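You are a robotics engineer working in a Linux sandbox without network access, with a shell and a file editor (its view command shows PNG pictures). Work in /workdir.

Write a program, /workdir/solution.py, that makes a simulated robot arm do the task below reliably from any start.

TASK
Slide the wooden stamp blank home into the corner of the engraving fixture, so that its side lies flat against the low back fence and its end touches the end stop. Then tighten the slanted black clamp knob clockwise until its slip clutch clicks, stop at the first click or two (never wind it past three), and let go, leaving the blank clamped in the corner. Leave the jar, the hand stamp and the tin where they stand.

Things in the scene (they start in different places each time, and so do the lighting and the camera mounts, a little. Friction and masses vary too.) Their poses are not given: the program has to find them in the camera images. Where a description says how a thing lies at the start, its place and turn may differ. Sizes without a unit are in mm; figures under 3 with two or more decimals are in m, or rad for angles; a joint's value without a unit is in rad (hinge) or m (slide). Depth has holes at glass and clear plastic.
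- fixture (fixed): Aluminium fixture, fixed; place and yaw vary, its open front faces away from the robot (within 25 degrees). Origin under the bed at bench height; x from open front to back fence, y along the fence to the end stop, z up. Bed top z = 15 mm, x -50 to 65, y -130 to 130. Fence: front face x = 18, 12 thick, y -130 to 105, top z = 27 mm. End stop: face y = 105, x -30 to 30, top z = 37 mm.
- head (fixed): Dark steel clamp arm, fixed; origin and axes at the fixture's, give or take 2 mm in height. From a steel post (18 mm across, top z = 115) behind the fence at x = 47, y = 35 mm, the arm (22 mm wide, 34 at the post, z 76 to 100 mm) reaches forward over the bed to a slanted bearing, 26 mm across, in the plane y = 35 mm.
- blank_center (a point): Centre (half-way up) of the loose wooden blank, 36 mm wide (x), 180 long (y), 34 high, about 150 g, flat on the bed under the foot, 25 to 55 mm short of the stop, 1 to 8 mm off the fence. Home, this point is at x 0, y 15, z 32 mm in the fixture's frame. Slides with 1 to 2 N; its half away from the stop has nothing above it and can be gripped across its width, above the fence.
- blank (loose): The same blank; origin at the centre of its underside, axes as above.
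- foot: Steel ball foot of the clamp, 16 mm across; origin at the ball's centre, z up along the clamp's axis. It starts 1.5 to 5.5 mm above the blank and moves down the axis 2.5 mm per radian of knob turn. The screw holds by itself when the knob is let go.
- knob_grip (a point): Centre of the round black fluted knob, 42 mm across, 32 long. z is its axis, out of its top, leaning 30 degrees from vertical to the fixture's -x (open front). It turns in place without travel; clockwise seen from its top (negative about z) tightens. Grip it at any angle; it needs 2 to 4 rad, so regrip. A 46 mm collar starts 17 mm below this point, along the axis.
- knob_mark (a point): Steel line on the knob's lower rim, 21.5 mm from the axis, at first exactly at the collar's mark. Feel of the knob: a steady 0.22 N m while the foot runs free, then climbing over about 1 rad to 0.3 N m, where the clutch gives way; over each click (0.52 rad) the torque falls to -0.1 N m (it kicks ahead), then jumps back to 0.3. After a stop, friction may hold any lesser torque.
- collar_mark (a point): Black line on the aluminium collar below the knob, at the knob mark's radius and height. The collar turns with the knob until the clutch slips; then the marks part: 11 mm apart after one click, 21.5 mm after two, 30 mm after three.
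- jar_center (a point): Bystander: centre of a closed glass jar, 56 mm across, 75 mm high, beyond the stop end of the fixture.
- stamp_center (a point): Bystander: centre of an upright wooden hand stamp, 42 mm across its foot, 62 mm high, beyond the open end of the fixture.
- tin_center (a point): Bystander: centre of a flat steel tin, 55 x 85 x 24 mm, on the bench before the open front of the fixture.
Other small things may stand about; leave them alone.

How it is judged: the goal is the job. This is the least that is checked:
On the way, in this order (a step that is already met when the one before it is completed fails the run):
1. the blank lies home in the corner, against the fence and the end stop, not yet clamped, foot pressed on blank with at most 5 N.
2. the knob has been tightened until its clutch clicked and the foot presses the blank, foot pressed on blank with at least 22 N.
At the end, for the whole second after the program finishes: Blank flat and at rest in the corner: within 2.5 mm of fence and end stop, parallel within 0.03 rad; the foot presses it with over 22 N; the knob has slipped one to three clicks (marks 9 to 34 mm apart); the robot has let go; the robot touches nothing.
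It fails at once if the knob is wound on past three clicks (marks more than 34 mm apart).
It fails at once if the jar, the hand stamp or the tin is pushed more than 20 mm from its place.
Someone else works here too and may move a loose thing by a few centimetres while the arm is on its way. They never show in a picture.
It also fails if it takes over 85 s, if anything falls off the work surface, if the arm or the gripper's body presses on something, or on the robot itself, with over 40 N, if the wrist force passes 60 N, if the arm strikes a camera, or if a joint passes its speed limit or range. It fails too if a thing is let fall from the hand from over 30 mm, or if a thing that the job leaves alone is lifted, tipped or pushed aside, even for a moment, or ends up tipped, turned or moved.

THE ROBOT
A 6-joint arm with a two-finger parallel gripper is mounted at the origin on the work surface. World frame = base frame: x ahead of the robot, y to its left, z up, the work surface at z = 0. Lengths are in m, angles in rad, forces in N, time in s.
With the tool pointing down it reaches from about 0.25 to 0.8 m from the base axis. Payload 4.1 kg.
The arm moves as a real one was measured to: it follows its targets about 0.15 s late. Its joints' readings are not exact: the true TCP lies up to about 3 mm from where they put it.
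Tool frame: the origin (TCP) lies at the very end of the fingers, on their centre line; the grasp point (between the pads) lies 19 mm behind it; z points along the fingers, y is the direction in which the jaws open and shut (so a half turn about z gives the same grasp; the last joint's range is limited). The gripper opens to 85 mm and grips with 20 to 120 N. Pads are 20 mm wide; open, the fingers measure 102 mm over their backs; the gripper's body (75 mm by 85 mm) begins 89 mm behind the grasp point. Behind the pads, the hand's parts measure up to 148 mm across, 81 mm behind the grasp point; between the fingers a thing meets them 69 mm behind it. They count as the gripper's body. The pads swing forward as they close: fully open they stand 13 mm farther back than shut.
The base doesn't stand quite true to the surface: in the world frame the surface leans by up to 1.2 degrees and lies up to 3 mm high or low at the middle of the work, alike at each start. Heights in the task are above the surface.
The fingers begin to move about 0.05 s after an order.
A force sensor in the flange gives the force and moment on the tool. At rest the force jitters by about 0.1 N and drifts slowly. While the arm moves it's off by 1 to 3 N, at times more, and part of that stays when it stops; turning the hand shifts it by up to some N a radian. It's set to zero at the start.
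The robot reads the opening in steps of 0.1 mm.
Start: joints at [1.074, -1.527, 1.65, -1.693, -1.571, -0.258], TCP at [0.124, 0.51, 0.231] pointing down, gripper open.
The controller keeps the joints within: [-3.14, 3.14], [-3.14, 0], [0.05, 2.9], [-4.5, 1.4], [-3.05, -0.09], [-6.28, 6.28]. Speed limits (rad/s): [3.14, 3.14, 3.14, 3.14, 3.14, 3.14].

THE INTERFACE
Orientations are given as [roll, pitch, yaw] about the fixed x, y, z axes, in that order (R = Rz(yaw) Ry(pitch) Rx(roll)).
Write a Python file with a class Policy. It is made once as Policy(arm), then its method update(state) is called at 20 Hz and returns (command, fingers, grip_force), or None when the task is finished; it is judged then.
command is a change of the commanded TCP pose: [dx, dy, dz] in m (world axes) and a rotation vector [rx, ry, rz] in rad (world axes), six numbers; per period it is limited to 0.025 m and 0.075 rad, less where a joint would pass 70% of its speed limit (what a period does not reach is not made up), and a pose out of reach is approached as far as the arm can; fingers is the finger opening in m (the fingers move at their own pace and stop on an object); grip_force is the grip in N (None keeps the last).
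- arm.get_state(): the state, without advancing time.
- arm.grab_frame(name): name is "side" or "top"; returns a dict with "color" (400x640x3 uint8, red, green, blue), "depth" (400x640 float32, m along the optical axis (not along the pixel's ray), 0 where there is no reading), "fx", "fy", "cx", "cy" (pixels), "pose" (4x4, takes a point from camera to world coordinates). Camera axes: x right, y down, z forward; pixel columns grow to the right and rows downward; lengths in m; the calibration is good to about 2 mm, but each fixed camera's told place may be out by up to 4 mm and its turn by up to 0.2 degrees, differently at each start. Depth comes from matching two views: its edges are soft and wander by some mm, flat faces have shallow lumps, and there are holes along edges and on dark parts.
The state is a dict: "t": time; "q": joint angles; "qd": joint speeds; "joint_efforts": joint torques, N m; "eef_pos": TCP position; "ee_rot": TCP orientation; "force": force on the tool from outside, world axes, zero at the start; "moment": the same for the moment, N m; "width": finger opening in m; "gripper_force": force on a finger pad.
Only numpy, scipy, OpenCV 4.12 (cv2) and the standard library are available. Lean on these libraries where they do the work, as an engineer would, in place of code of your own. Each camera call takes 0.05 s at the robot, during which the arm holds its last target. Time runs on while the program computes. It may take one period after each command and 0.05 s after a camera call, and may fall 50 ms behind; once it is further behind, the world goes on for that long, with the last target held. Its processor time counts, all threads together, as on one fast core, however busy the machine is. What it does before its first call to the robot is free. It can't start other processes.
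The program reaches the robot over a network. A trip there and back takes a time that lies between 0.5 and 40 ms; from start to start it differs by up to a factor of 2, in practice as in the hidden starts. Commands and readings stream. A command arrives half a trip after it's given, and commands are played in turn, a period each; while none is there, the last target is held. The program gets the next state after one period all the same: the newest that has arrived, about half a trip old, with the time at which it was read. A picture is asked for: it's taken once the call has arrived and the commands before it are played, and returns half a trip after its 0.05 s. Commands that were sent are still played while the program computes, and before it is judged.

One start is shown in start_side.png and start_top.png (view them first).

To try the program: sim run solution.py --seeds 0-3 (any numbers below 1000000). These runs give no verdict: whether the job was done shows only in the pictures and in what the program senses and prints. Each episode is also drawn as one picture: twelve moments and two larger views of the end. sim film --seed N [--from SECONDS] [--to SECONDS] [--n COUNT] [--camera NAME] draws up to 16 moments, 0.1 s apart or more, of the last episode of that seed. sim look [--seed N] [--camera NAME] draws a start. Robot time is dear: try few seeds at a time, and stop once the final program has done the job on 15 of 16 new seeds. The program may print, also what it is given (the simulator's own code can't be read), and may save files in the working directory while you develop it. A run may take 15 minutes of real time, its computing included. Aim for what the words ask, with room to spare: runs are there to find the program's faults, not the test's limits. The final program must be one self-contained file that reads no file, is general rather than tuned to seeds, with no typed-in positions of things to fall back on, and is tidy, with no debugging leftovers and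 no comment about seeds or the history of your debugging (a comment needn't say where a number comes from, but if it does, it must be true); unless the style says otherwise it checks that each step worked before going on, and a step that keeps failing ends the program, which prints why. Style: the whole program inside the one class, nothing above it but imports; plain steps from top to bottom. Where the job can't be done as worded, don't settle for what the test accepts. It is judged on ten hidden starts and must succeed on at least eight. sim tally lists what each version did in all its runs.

View /workdir/start_side.png

View /workdir/start_top.png

```bash
cd /workdir; ls -la; sim --help; sim run --help; nproc; python3 -c "import matplotlib; print('mpl')"
```

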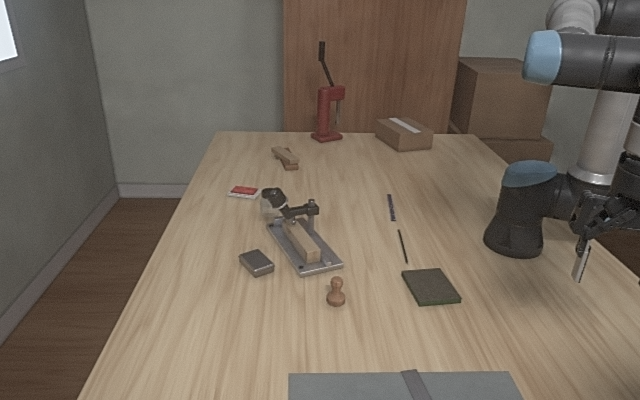

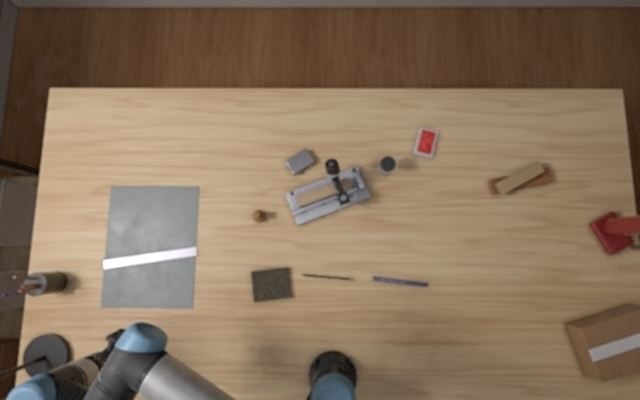

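```text
total 640
drwxr-xr-x  3 agent agent   4096 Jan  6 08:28 .
drwxr-xr-x 23 root  root    4096 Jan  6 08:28 ..
drwxr-xr-x  2 agent agent   4096 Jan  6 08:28 pics
-rw-r--r--  1 agent agent 338231 Jan  1  1970 start_side.png
-rw-r--r--  1 agent agent 299751 Jan  1  1970 start_top.png
usage: sim [-h] {run,look,film,tally} ...

positional arguments:
  {run,look,film,tally}

options:
  -h, --help            show this help message and exit
usage: sim run [-h] [--seeds SEEDS] [--film] program

positional arguments:
  program

options:
  -h, --help     show this help message and exit
  --seeds SEEDS
  --film
4
Traceback (most recent call last):
  File "<string>", line 1, in <module>
    import matplotlib; print('mpl')
    ^^^^^^^^^^^^^^^^^
ModuleNotFoundError: No module named 'matplotlib'
```

```bash
cd /workdir; mkdir -p data; cat > cap.py <<'E'
import numpy as np, pickle, time, os
class Policy:
    def __init__(s, arm):
        s.arm=arm
    def update(s, st):
        fr={n:[s.arm.grab_frame(n) for _ in range(4)] for n in ('top','side')}
        k=len([f for f in os.listdir('data') if f.startswith('cap')])
        pickle.dump((st,fr),open('data/cap%s.pkl'%int(abs(fr['top'][0]['pose'][0,3])*1e6),'wb'))
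        print(st); 
        for n in fr: print(n,{k:v for k,v in fr[n][0].items() if k not in('color','depth')})
        return None
E
sim run cap.py --seeds 0-5; ls data pics; sim look --help; sim film --help; sim tally
```

```text
seed 0: ran (1.72 s)
  peaks (forces smoothed over 0.04 s; joint_speed as a share of its limit): {'wrist_N': 0.03, 'joint_speed': 0.0}
  printed:
    {'t': 0.0, 'q': array([ 1.073892, -1.527108,  1.649616, -1.6932  , -1.5708  , -0.25812 ]), 'qd': array([ 3.31445703e-04, -2.62214325e-04, -1.28264025e-03,  6.43096063e-05,
           -8.61433326e-04, -1.18540995e-04]), 'joint_efforts': array([ 5.12841157e-01, -2.48590979e+01, -2.29417565e+01, -2.55859612e+00,
            3.01146416e-02,  1.71424764e-02]), 'eef_pos': array([0.12417881, 0.5100828 , 0.23115494]), 'ee_rot': array([-3.14156957e+00,  1.01808248e-04,  1.33201200e+00]), 'force': array([0., 0., 0.]), 'moment': array([-4.26964389e-05, -6.00752536e-04,  3.63401457e-04]), 'gripper_force': 0.0, 'width': 0.085412}
    top {'fx': 372.65258488821104, 'fy': 372.65258488821104, 'cx': 322.09062274281774, 'cy': 201.16153909628167, 'pose': array([[-0.00599704, -0.98373478,  0.17952691,  0.35607028],
           [-0.9999219 ,  0.00393071, -0.01186336,  0.01847741],
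           [ 0.01096473, -0.17958404, -0.98368153,  1.22885279],
           [ 0.        ,  0.        ,  0.        ,  1.        ]])}
    side {'fx': 461.0345590151495, 'fy': 461.0345590151495, 'cx': 313.7842526429434, 'cy': 201.6053255928338, 'pose': array([[-9.99997748e-01,  9.24760826e-04, -1.91022426e-03,
             5.66318785e-01],
           [ 2.12229561e-03,  4.36080788e-01, -8.99905018e-01,
             1.03805369e+00],
           [ 8.15194292e-07, -8.99907046e-01, -4.36081769e-01,
             6.05449369e-01],
           [ 0.00000000e+00,  0.00000000e+00,  0.00000000e+00,
             1.00000000e+00]])}
seed 1: ran (1.72 s)
  peaks (forces smoothed over 0.04 s; joint_speed as a share of its limit): {'wrist_N': 0.03, 'joint_speed': 0.0}
  printed:
    {'t': 0.0, 'q': array([ 1.073904, -1.527096,  1.649604, -1.693212, -1.5708  , -0.258096]), 'qd': array([-0.00037232,  0.00023389, -0.00113254,  0.00044551,  0.00109693,
            0.00076945]), 'joint_efforts': array([  0.52213996, -24.91532773, -22.92053336,  -2.55222803,
             0.07749928,   0.039922  ]), 'eef_pos': array([0.12417689, 0.51009202, 0.23115592]), 'ee_rot': array([-3.14157264e+00,  9.02062690e-05,  1.33200000e+00]), 'force': array([0., 0., 0.]), 'moment': array([0.00696306, 0.00464177, 0.00262376]), 'gripper_force': 0.0, 'width': 0.085412}
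    top {'fx': 372.65258488821104, 'fy': 372.65258488821104, 'cx': 322.09062274281774, 'cy': 201.16153909628167, 'pose': array([[-0.01999387, -0.98199679,  0.18783651,  0.34066077],
           [-0.99978279,  0.01853194, -0.00953606,  0.02849984],
           [ 0.00588341, -0.18798637, -0.98215401,  1.25115441],
           [ 0.        ,  0.        ,  0.        ,  1.        ]])}
    side {'fx': 461.0345590151495, 'fy': 461.0345590151495, 'cx': 313.7842526429434, 'cy': 201.6053255928338, 'pose': array([[-0.99899152,  0.04462144, -0.00498794,  0.56559303],
           [ 0.02431883,  0.44434881, -0.89552372,  1.05271907],
           [-0.03774318, -0.8947419 , -0.44498583,  0.61948409],
           [ 0.        ,  0.        ,  0.        ,  1.        ]])}
seed 2: ran (1.72 s)
  peaks (forces smoothed over 0.04 s; joint_speed as a share of its limit): {'wrist_N': 0.03, 'joint_speed': 0.0}
  printed:
    {'t': 0.0, 'q': array([ 1.073916, -1.527096,  1.649604, -1.6932  , -1.570812, -0.258084]), 'qd': array([-0.00049923, -0.00040151,  0.00038369,  0.00085506,  0.0006038 ,
           -0.00086686]), 'joint_efforts': array([  0.5129952 , -24.95312603, -22.94343221,  -2.55945096,
             0.03400556,  -0.0308981 ]), 'eef_pos': array([0.12417225, 0.51008849, 0.23115472]), 'ee_rot': array([-3.14158118e+00,  1.04871820e-04,  1.33200000e+00]), 'force': array([0., 0., 0.]), 'moment': array([-0.00010689,  0.00101158,  0.00076283]), 'gripper_force': 0.0, 'width': 0.085412}
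    top {'fx': 372.65258488821104, 'fy': 372.65258488821104, 'cx': 322.09062274281774, 'cy': 201.16153909628167, 'pose': array([[ 0.01420516, -0.98309907,  0.18252241,  0.35028531],
           [-0.99920549, -0.02075478, -0.03402393,  0.04643963],
           [ 0.0372371 , -0.18189408, -0.98261281,  1.25422783],
           [ 0.        ,  0.        ,  0.        ,  1.        ]])}
    side {'fx': 461.0345590151495, 'fy': 461.0345590151495, 'cx': 313.7842526429434, 'cy': 201.6053255928338, 'pose': array([[-0.99989486,  0.00722419,  0.01257315,  0.56095495],
           [-0.00792645,  0.45376934, -0.89108392,  1.05561284],
           [-0.01214267, -0.89108989, -0.45366437,  0.64078671],
           [ 0.        ,  0.        ,  0.        ,  1.        ]])}
seed 3: ran (1.72 s)
  peaks (forces smoothed over 0.04 s; joint_speed as a share of its limit): {'wrist_N': 0.03, 'joint_speed': 0.0}
  printed:
    {'t': 0.0, 'q': array([ 1.073904, -1.527096,  1.649604, -1.6932  , -1.570776, -0.258096]), 'qd': array([-0.00066683,  0.00056298, -0.00015211,  0.00105764, -0.0002139 ,
           -0.00062787]), 'joint_efforts': array([ 4.77105602e-01, -2.50166309e+01, -2.29530926e+01, -2.51134319e+00,
            5.42404311e-02, -6.15909497e-03]), 'eef_pos': array([0.12416861, 0.5100923 , 0.23115472]), 'ee_rot': array([-3.14154637e+00,  9.56830395e-05,  1.33200000e+00]), 'force': array([0., 0., 0.]), 'moment': array([-0.00548163,  0.00085857,  0.00417879]), 'gripper_force': 0.0, 'width': 0.085412}
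    top {'fx': 372.65258488821104, 'fy': 372.65258488821104, 'cx': 322.09062274281774, 'cy': 201.16153909628167, 'pose': array([[ 0.02320107, -0.9878916 ,  0.15340111,  0.36352224],
           [-0.9997299 , -0.02313407,  0.00222196,  0.02953072],
           [ 0.00135373, -0.15341123, -0.98816151,  1.25593654],
           [ 0.        ,  0.        ,  0.        ,  1.        ]])}
    side {'fx': 461.0345590151495, 'fy': 461.0345590151495, 'cx': 313.7842526429434, 'cy': 201.6053255928338, 'pose': array([[-9.99960555e-01,  8.82777271e-03,  9.79198868e-04,
             5.45918584e-01],
           [ 2.76627883e-03,  4.14302998e-01, -9.10134811e-01,
             1.05998607e+00],
           [-8.44014827e-03, -9.10096202e-01, -4.14311076e-01,
             6.04659306e-01],
           [ 0.00000000e+00,  0.00000000e+00,  0.00000000e+00,
             1.00000000e+00]])}
seed 4: ran (1.72 s)
  peaks (forces smoothed over 0.04 s; joint_speed as a share of its limit): {'wrist_N': 0.03, 'joint_speed': 0.0}
  printed:
    {'t': 0.0, 'q': array([ 1.073904, -1.527096,  1.649604, -1.693188, -1.570788, -0.258096]), 'qd': array([-2.88692940e-04,  2.95482099e-04, -5.52957747e-04,  3.35981603e-05,
           -4.82574599e-04,  1.23542628e-04]), 'joint_efforts': array([ 5.05516988e-01, -2.49863967e+01, -2.29532847e+01, -2.54244615e+00,
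           -4.34306472e-03, -2.34749820e-02]), 'eef_pos': array([0.1241701 , 0.51008728, 0.23115352]), 'ee_rot': array([-3.14155491e+00,  1.10348453e-04,  1.33200000e+00]), 'force': array([0., 0., 0.]), 'moment': array([ 0.0009724 , -0.00181871,  0.00851067]), 'gripper_force': 0.0, 'width': 0.085412}
    top {'fx': 372.65258488821104, 'fy': 372.65258488821104, 'cx': 322.09062274281774, 'cy': 201.16153909628167, 'pose': array([[ 0.01331793, -0.98177098,  0.18960058,  0.34123412],
           [-0.99990318, -0.01231143,  0.0064854 ,  0.01572674],
           [-0.00403292, -0.18966859, -0.98183989,  1.25554423],
           [ 0.        ,  0.        ,  0.        ,  1.        ]])}
    side {'fx': 461.0345590151495, 'fy': 461.0345590151495, 'cx': 313.7842526429434, 'cy': 201.6053255928338, 'pose': array([[-0.99887641,  0.03139392, -0.03550123,  0.58107139],
           [ 0.04585439,  0.45102693, -0.89133163,  1.02639888],
           [-0.01197038, -0.89195803, -0.45195971,  0.63447333],
           [ 0.        ,  0.        ,  0.        ,  1.        ]])}
seed 5: ran (1.72 s)
  peaks (forces smoothed over 0.04 s; joint_speed as a share of its limit): {'wrist_N': 0.03, 'joint_speed': 0.0}
  printed:
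    {'t': 0.0, 'q': array([ 1.073904, -1.527108,  1.649604, -1.693212, -1.570788, -0.25812 ]), 'qd': array([ 9.90745980e-05,  1.12855159e-03, -7.59643742e-04, -4.20466622e-04,
            3.00802199e-04, -1.34542304e-04]), 'joint_efforts': array([ 5.09758493e-01, -2.50649878e+01, -2.29962345e+01, -2.52268214e+00,
           -1.58519862e-02,  1.99537957e-02]), 'eef_pos': array([0.12417324, 0.51009307, 0.23116201]), 'ee_rot': array([-3.14156410e+00,  7.55401702e-05,  1.33202400e+00]), 'force': array([0., 0., 0.]), 'moment': array([-0.00819059, -0.00288072, -0.00069877]), 'gripper_force': 0.0, 'width': 0.085412}
    top {'fx': 372.65258488821104, 'fy': 372.65258488821104, 'cx': 322.09062274281774, 'cy': 201.16153909628167, 'pose': array([[-0.01509054, -0.98448252,  0.17483263,  0.34972042],
           [-0.99956001,  0.01038779, -0.02778258,  0.04091699],
           [ 0.02553534, -0.17517496, -0.98420612,  1.24253987],
           [ 0.        ,  0.        ,  0.        ,  1.        ]])}
    side {'fx': 461.0345590151495, 'fy': 461.0345590151495, 'cx': 313.7842526429434, 'cy': 201.6053255928338, 'pose': array([[-0.99903952,  0.04365989,  0.00372231,  0.54964775],
           [ 0.01543335,  0.43010764, -0.90264568,  1.04964255],
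           [-0.04101041, -0.90172126, -0.43036835,  0.62358071],
           [ 0.        ,  0.        ,  0.        ,  1.        ]])}
6 run
data:
cap340660.pkl
cap341234.pkl
cap349720.pkl
cap350285.pkl
cap356070.pkl
cap363522.pkl

pics:
usage: sim look [-h] [--seed SEED] [--camera CAMERA]

options:
  -h, --help       show this help message and exit
  --seed SEED
  --camera CAMERA
usage: sim film [-h] [--seed SEED] [--from START] [--to STOP] [--n N]
                [--camera CAMERA]

options:
  -h, --help       show this help message and exit
  --seed SEED
  --from START
  --to STOP
  --n N
  --camera CAMERA
version 1, cap.py: 6 runs, on seeds 0-5; peak wrist force 0 N, highest fall 0 mm, largest shift of a thing to be left alone 0 mm
The program as it stands hasn't run.
```

```bash
cd /workdir; cat > v.py <<'E'
import numpy as np,pickle,cv2
ids=[356070,340660,350285,363522,341234,349720]
def load(i): return pickle.load(open('data/cap%d.pkl'%ids[i],'rb'))
def cloud(f,d=None):
    d=f['depth'] if d is None else d
    v,u=np.mgrid[:400,:640]
    p=np.stack([(u-f['cx'])/f['fx']*d,(v-f['cy'])/f['fy']*d,d],-1)
    return p@f['pose'][:3,:3].T+f['pose'][:3,3]
def proj(f,P):
    p=(np.atleast_2d(P)-f['pose'][:3,3])@f['pose'][:3,:3]
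    return np.stack([p[:,0]/p[:,2]*f['fx']+f['cx'],p[:,1]/p[:,2]*f['fy']+f['cy']],-1)
if __name__=='__main__':
  for n in('top','side'):
    rows=[]
    for i in range(3):
        st,fr=load(i); f=fr[n][0]
        u,v=proj(f,[0.57,0,0.03])[0].astype(int)
        sl=np.s_[v-50:v+50,u-75:u+75]
        z=cloud(f)[...,2]; zc=cv2.applyColorMap(np.clip((z+.02)/.16*255,0,255).astype(np.uint8),cv2.COLORMAP_TURBO); zc[f['depth']==0]=0
        rows.append(np.hstack([cv2.resize(f['color'][sl][...,::-1],None,fx=5,fy=5,interpolation=cv2.INTER_CUBIC),cv2.resize(zc[sl],None,fx=5,fy=5,interpolation=cv2.INTER_NEAREST)]))
        d=np.array([g['depth'] for g in fr[n]]); ok=(d>0).all(0); print(np.median(d.std(0)[sl][ok[sl]]), np.std([g['color'] for g in fr[n]],0).mean())
    cv2.imwrite('pics/%s.png'%n,np.vstack(rows))
E
python3 v.py
```

View /workdir/pics/top.png

View /workdir/pics/side.png

```text
0.0019885467 1.1867716849453411
0.0020635515 1.16858689355343
0.0020853365 1.3315355084734366
0.0023037945 1.8289544017256334
0.002322393 2.0489173748365586
0.0023224626 1.7868381715982566
```

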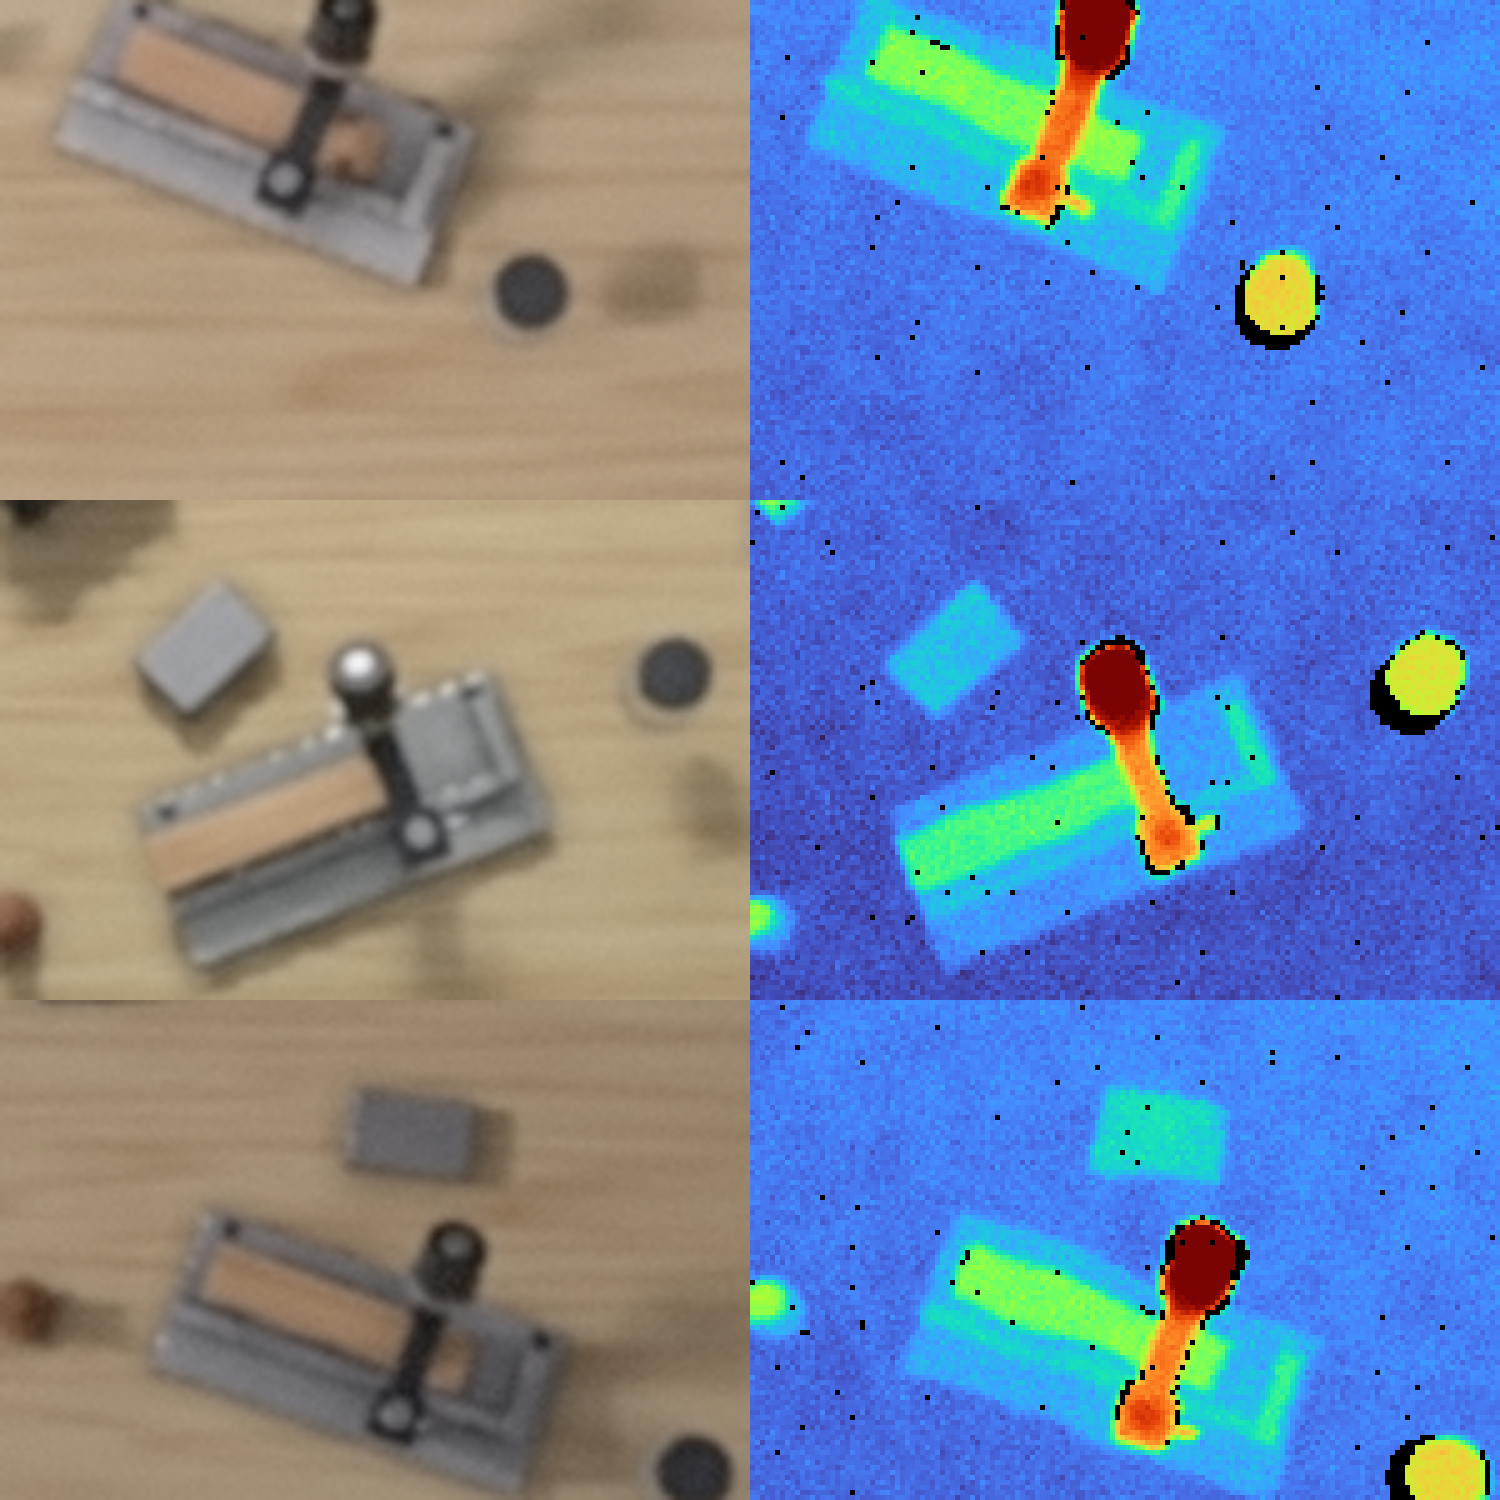

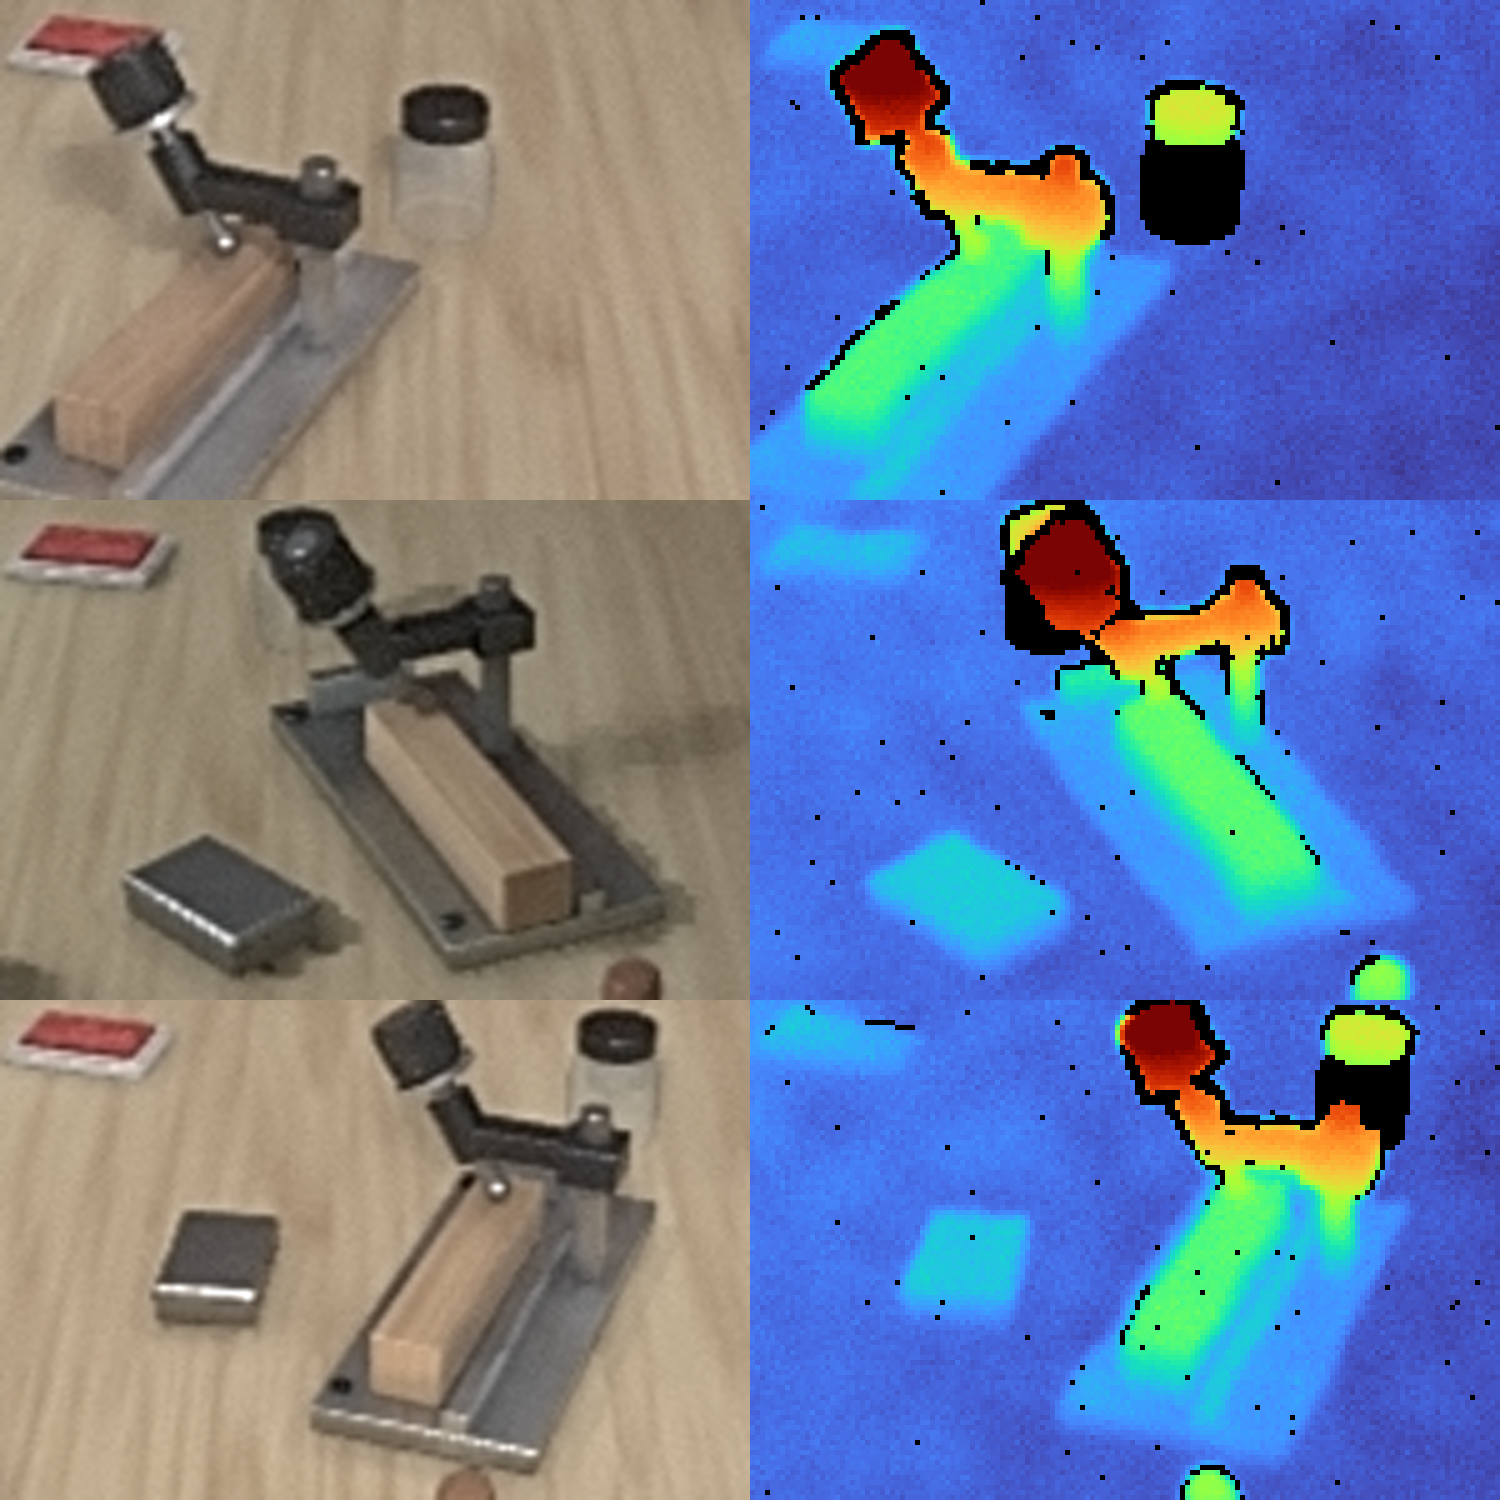

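```bash
cd /workdir; cat > p.py <<'E'
from v import *
import time
from scipy.optimize import least_squares
from scipy.spatial.transform import Rotation as Rot
BOX=np.array([[-50,65,-130,130,-20,15],[18,30,-130,105,0,27],[-30,30,105,117,0,37],[-25,47,24,46,76,100],[30,64,18,52,76,100]])*1e-3
def pts(frs):
    d=np.array([g['depth'] for g in frs]); n=(d>0).sum(0)
    m=d.sum(0)/np.maximum(n,1)
    P=cloud(frs[0],m)[n>=len(frs)-1]
    return P[(P[:,0]>.25)&(P[:,0]<.9)&(abs(P[:,1])<.45)&(P[:,2]>-.04)&(P[:,2]<.25)]
def plane(P):
    P=P[::7];A=np.c_[P[:,:2],np.ones(len(P))]; c=np.array([0,0,np.median(P[:,2])])
    for t in(.015,.008,.005,.004):
        k=abs(A@c-P[:,2])<t; c=np.linalg.lstsq(A[k],P[k,2],rcond=None)[0]
    return c
def coarse(P,c):
    h=P[:,2]-P[:,:2]@c[:2]-c[2]; s=.004
    H=np.zeros((170,230),np.float32); np.maximum.at(H,(((P[:,0]-.25)/s).astype(int),((P[:,1]+.45)/s).astype(int)),h)
    H=cv2.medianBlur(H,3)
    gx,gy=np.mgrid[-42:43,-42:43]*s; best=[]
    for a in np.pi+np.radians(np.arange(-33,34,3)):
        x=gx*np.cos(a)+gy*np.sin(a); y=-gx*np.sin(a)+gy*np.cos(a); T=np.zeros_like(x,np.float32)
        for b in list(BOX)+[[-.022,.014,-.115,.065,0,.049],[-.07,-.025,.014,.056,0,.15]]:
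            k=(x>b[0])&(x<b[1])&(y>b[2])&(y<b[3]); T[k]=np.maximum(T[k],b[5])
        M=((abs(x-.0075)<.075)&(abs(y)<.145)).astype(np.float32)
        r=cv2.matchTemplate(np.sqrt(H),np.sqrt(T),cv2.TM_SQDIFF,mask=M); i,j=np.unravel_index(r.argmin(),r.shape)
        best.append((r.min()/M.sum(),.25+(i+42.5)*s,-.45+(j+42.5)*s,a))
    return min(best)
def frame(c,x,y,a,dz=0):
    n=np.array([-c[0],-c[1],1]);n/=np.linalg.norm(n); ex=np.array([np.cos(a),np.sin(a),0]);ex-=n*(ex@n);ex/=np.linalg.norm(ex)
    return np.c_[ex,np.cross(n,ex),n],np.array([x,y,c@[x,y,1]+dz])
def box(Q,b):
    d=np.maximum(b[0::2]-Q,Q-b[1::2]); return np.linalg.norm(np.maximum(d,0),axis=1)+np.minimum(d.max(1),0)
def sdf(Q,bl):
    B=(Q-[bl[0],bl[1],0])@Rot.from_euler('z',bl[2]).as_matrix()
    return np.min([box(Q,b) for b in BOX]+[Q[:,2],box(B,np.array([-18,18,-90,90,0,49])*1e-3)],0)
def knob(Q,k):
    ax=np.array([-.5,0,.866]); D=Q-k; t=D@ax; r=np.linalg.norm(D-t[:,None]*ax,axis=1)
    d=np.c_[r-.021,np.maximum(t-.016,-.025-t)]; return np.linalg.norm(np.maximum(d,0),axis=1)+np.minimum(d.max(1),0)
if __name__=='__main__':
  np.set_printoptions(precision=1,suppress=True,linewidth=200)
  im=np.full((1400,1500,3),255,np.uint8)
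  for i in range(6):
    st,fr=load(i); t0=time.time()
    for n in('top','side'):
        P=pts(fr[n]);c=plane(P)
        if n=='top': co=coarse(P,c); print('coarse',['%.4f'%x for x in co],time.time()-t0)
        R,o=frame(c,*co[1:]);Q=(P-o)@R
        S=P[(abs(Q[:,0]-.0075)<.072)&(abs(Q[:,1])<.145)&(Q[:,2]<.065)]
        def res(p):
            R,o=frame(c,*p[:4]); return sdf((S-o)@R,p[4:])
        r=least_squares(res,[*co[1:],0,-.004,-.025,0],loss='soft_l1',f_scale=.002,x_scale=[1,1,10,1,1,1,10],max_nfev=30)
        R,o=frame(c,*r.x[:4]);Q=(P-o)@R
        K=Q[(Q[:,2]>.125)&(abs(Q[:,1]-.035)<.04)&(abs(Q[:,0]+.05)<.06)]
        k=least_squares(lambda k:knob(K,k),K.mean(0)-[0,0,.01],loss='soft_l1',f_scale=.002)
        print(i,n,'tilt',c[:2]*1e3,'z@.55',round(c@[.55,0,1]*1e3,1),r.x*1e3,'rms %.2f'%(r.fun.std()*1e3),'knob',k.x*1e3,len(K),round(k.fun.std()*1e3,1),round(time.time()-t0,2))
        col=(255,0,0) if n=='top' else (0,0,255)
        for q in Q[(abs(Q[:,1]-.035)<.012)&(abs(Q[:,0])<.1)]: cv2.circle(im,(int(400+q[0]*3500),int(690-q[2]*3500)),1,col,-1)
        for q in Q[(abs(Q[:,1]+.05)<.03)&(abs(Q[:,0])<.1)]: cv2.circle(im,(int(1100+q[0]*3500),int(690-q[2]*3500)),1,col,-1)
        for q in Q[(abs(Q[:,0]+.004)<.008)&(abs(Q[:,1])<.16)]: cv2.circle(im,(int(700+q[1]*3500),int(1350-q[2]*3500)),1,col,-1)
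  cv2.imwrite('pics/sec.png',im)
E
python3 p.py
```

View /workdir/pics/sec.png

```text
coarse ['0.0018', '0.6600', '0.0720', '2.7227'] 0.0828714370727539
0 top tilt [17.2 -7.9] z@.55 3.4 [ 659.8   71.2 2746.4    0.2   -5.   -10.7  -21.4] rms 3.25 knob [-53.1  35.1 139.4] 195 1.5 0.2
0 side tilt [13.3 -7.4] z@.55 -3.8 [ 658.2   68.5 2753.5    0.2   -4.7  -11.8  -19.6] rms 3.82 knob [-49.9  36.  136.6] 210 1.7 0.36
coarse ['0.0020', '0.5360', '0.0240', '3.5081'] 0.07104969024658203
1 top tilt [15.4 -5.2] z@.55 -3.4 [ 537.7   24.3 3496.9    0.2   -5.2  -35.8  -11. ] rms 2.76 knob [-50.9  36.6 138.7] 177 1.7 0.21
1 side tilt [14.3 -9.6] z@.55 -0.5 [ 538.8   16.2 3483.8    0.1   -6.   -38.9   -1.3] rms 3.56 knob [-52.   35.  140.6] 255 2.2 0.35
coarse ['0.0016', '0.5120', '0.0080', '2.8274'] 0.07093429565429688
2 top tilt [19.5 -9. ] z@.55 4.2 [ 512.8    6.2 2808.     0.2   -6.5  -21.4  -16.4] rms 3.04 knob [-51.3  35.1 136.8] 176 1.7 0.2
2 side tilt [20.3 -8.2] z@.55 -2.0 [ 516.5   10.3 2810.9    0.4   -5.7  -19.5  -13.7] rms 3.97 knob [-51.2  35.3 136.4] 187 1.7 0.34
coarse ['0.0018', '0.4960', '0.0120', '3.1940'] 0.07240533828735352
3 top tilt [ 16.5 -11.4] z@.55 0.9 [ 498.2   11.4 3209.6    0.5   -4.8  -35.9  -10.1] rms 2.70 knob [-52.5  36.8 138.6] 182 1.4 0.18
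3 side tilt [ 16.8 -13. ] z@.55 4.4 [ 496.9   17.8 3198.1   -0.    -3.5  -36.2   -2.6] rms 3.78 knob [-50.   36.8 139.2] 224 2.3 0.31
coarse ['0.0017', '0.5520', '0.1040', '2.8274'] 0.06811690330505371
4 top tilt [15.5 -9.4] z@.55 0.5 [ 553.7  104.5 2799.2    0.2   -3.   -25.   -13.6] rms 3.19 knob [-49.4  33.3 138.5] 179 1.7 0.19
4 side tilt [15. -7.] z@.55 -3.9 [ 559.2  105.4 2802.4    0.1   -2.4  -23.5   -6.9] rms 3.97 knob [-50.5  35.8 139.2] 248 2.8 0.33
coarse ['0.0016', '0.4800', '0.1440', '2.9845'] 0.06998133659362793
5 top tilt [16.4 -8.6] z@.55 0.5 [ 482.   141.6 2961.1   -0.    -7.8   -9.6    2.1] rms 2.67 knob [-51.4  32.2 138.7] 185 1.7 0.17
5 side tilt [17.5 -7.4] z@.55 -0.2 [ 485.1  141.3 2967.3    0.3   -8.7  -10.4  -15.4] rms 3.77 knob [-48.9  36.5 140.4] 271 2.0 0.33
```

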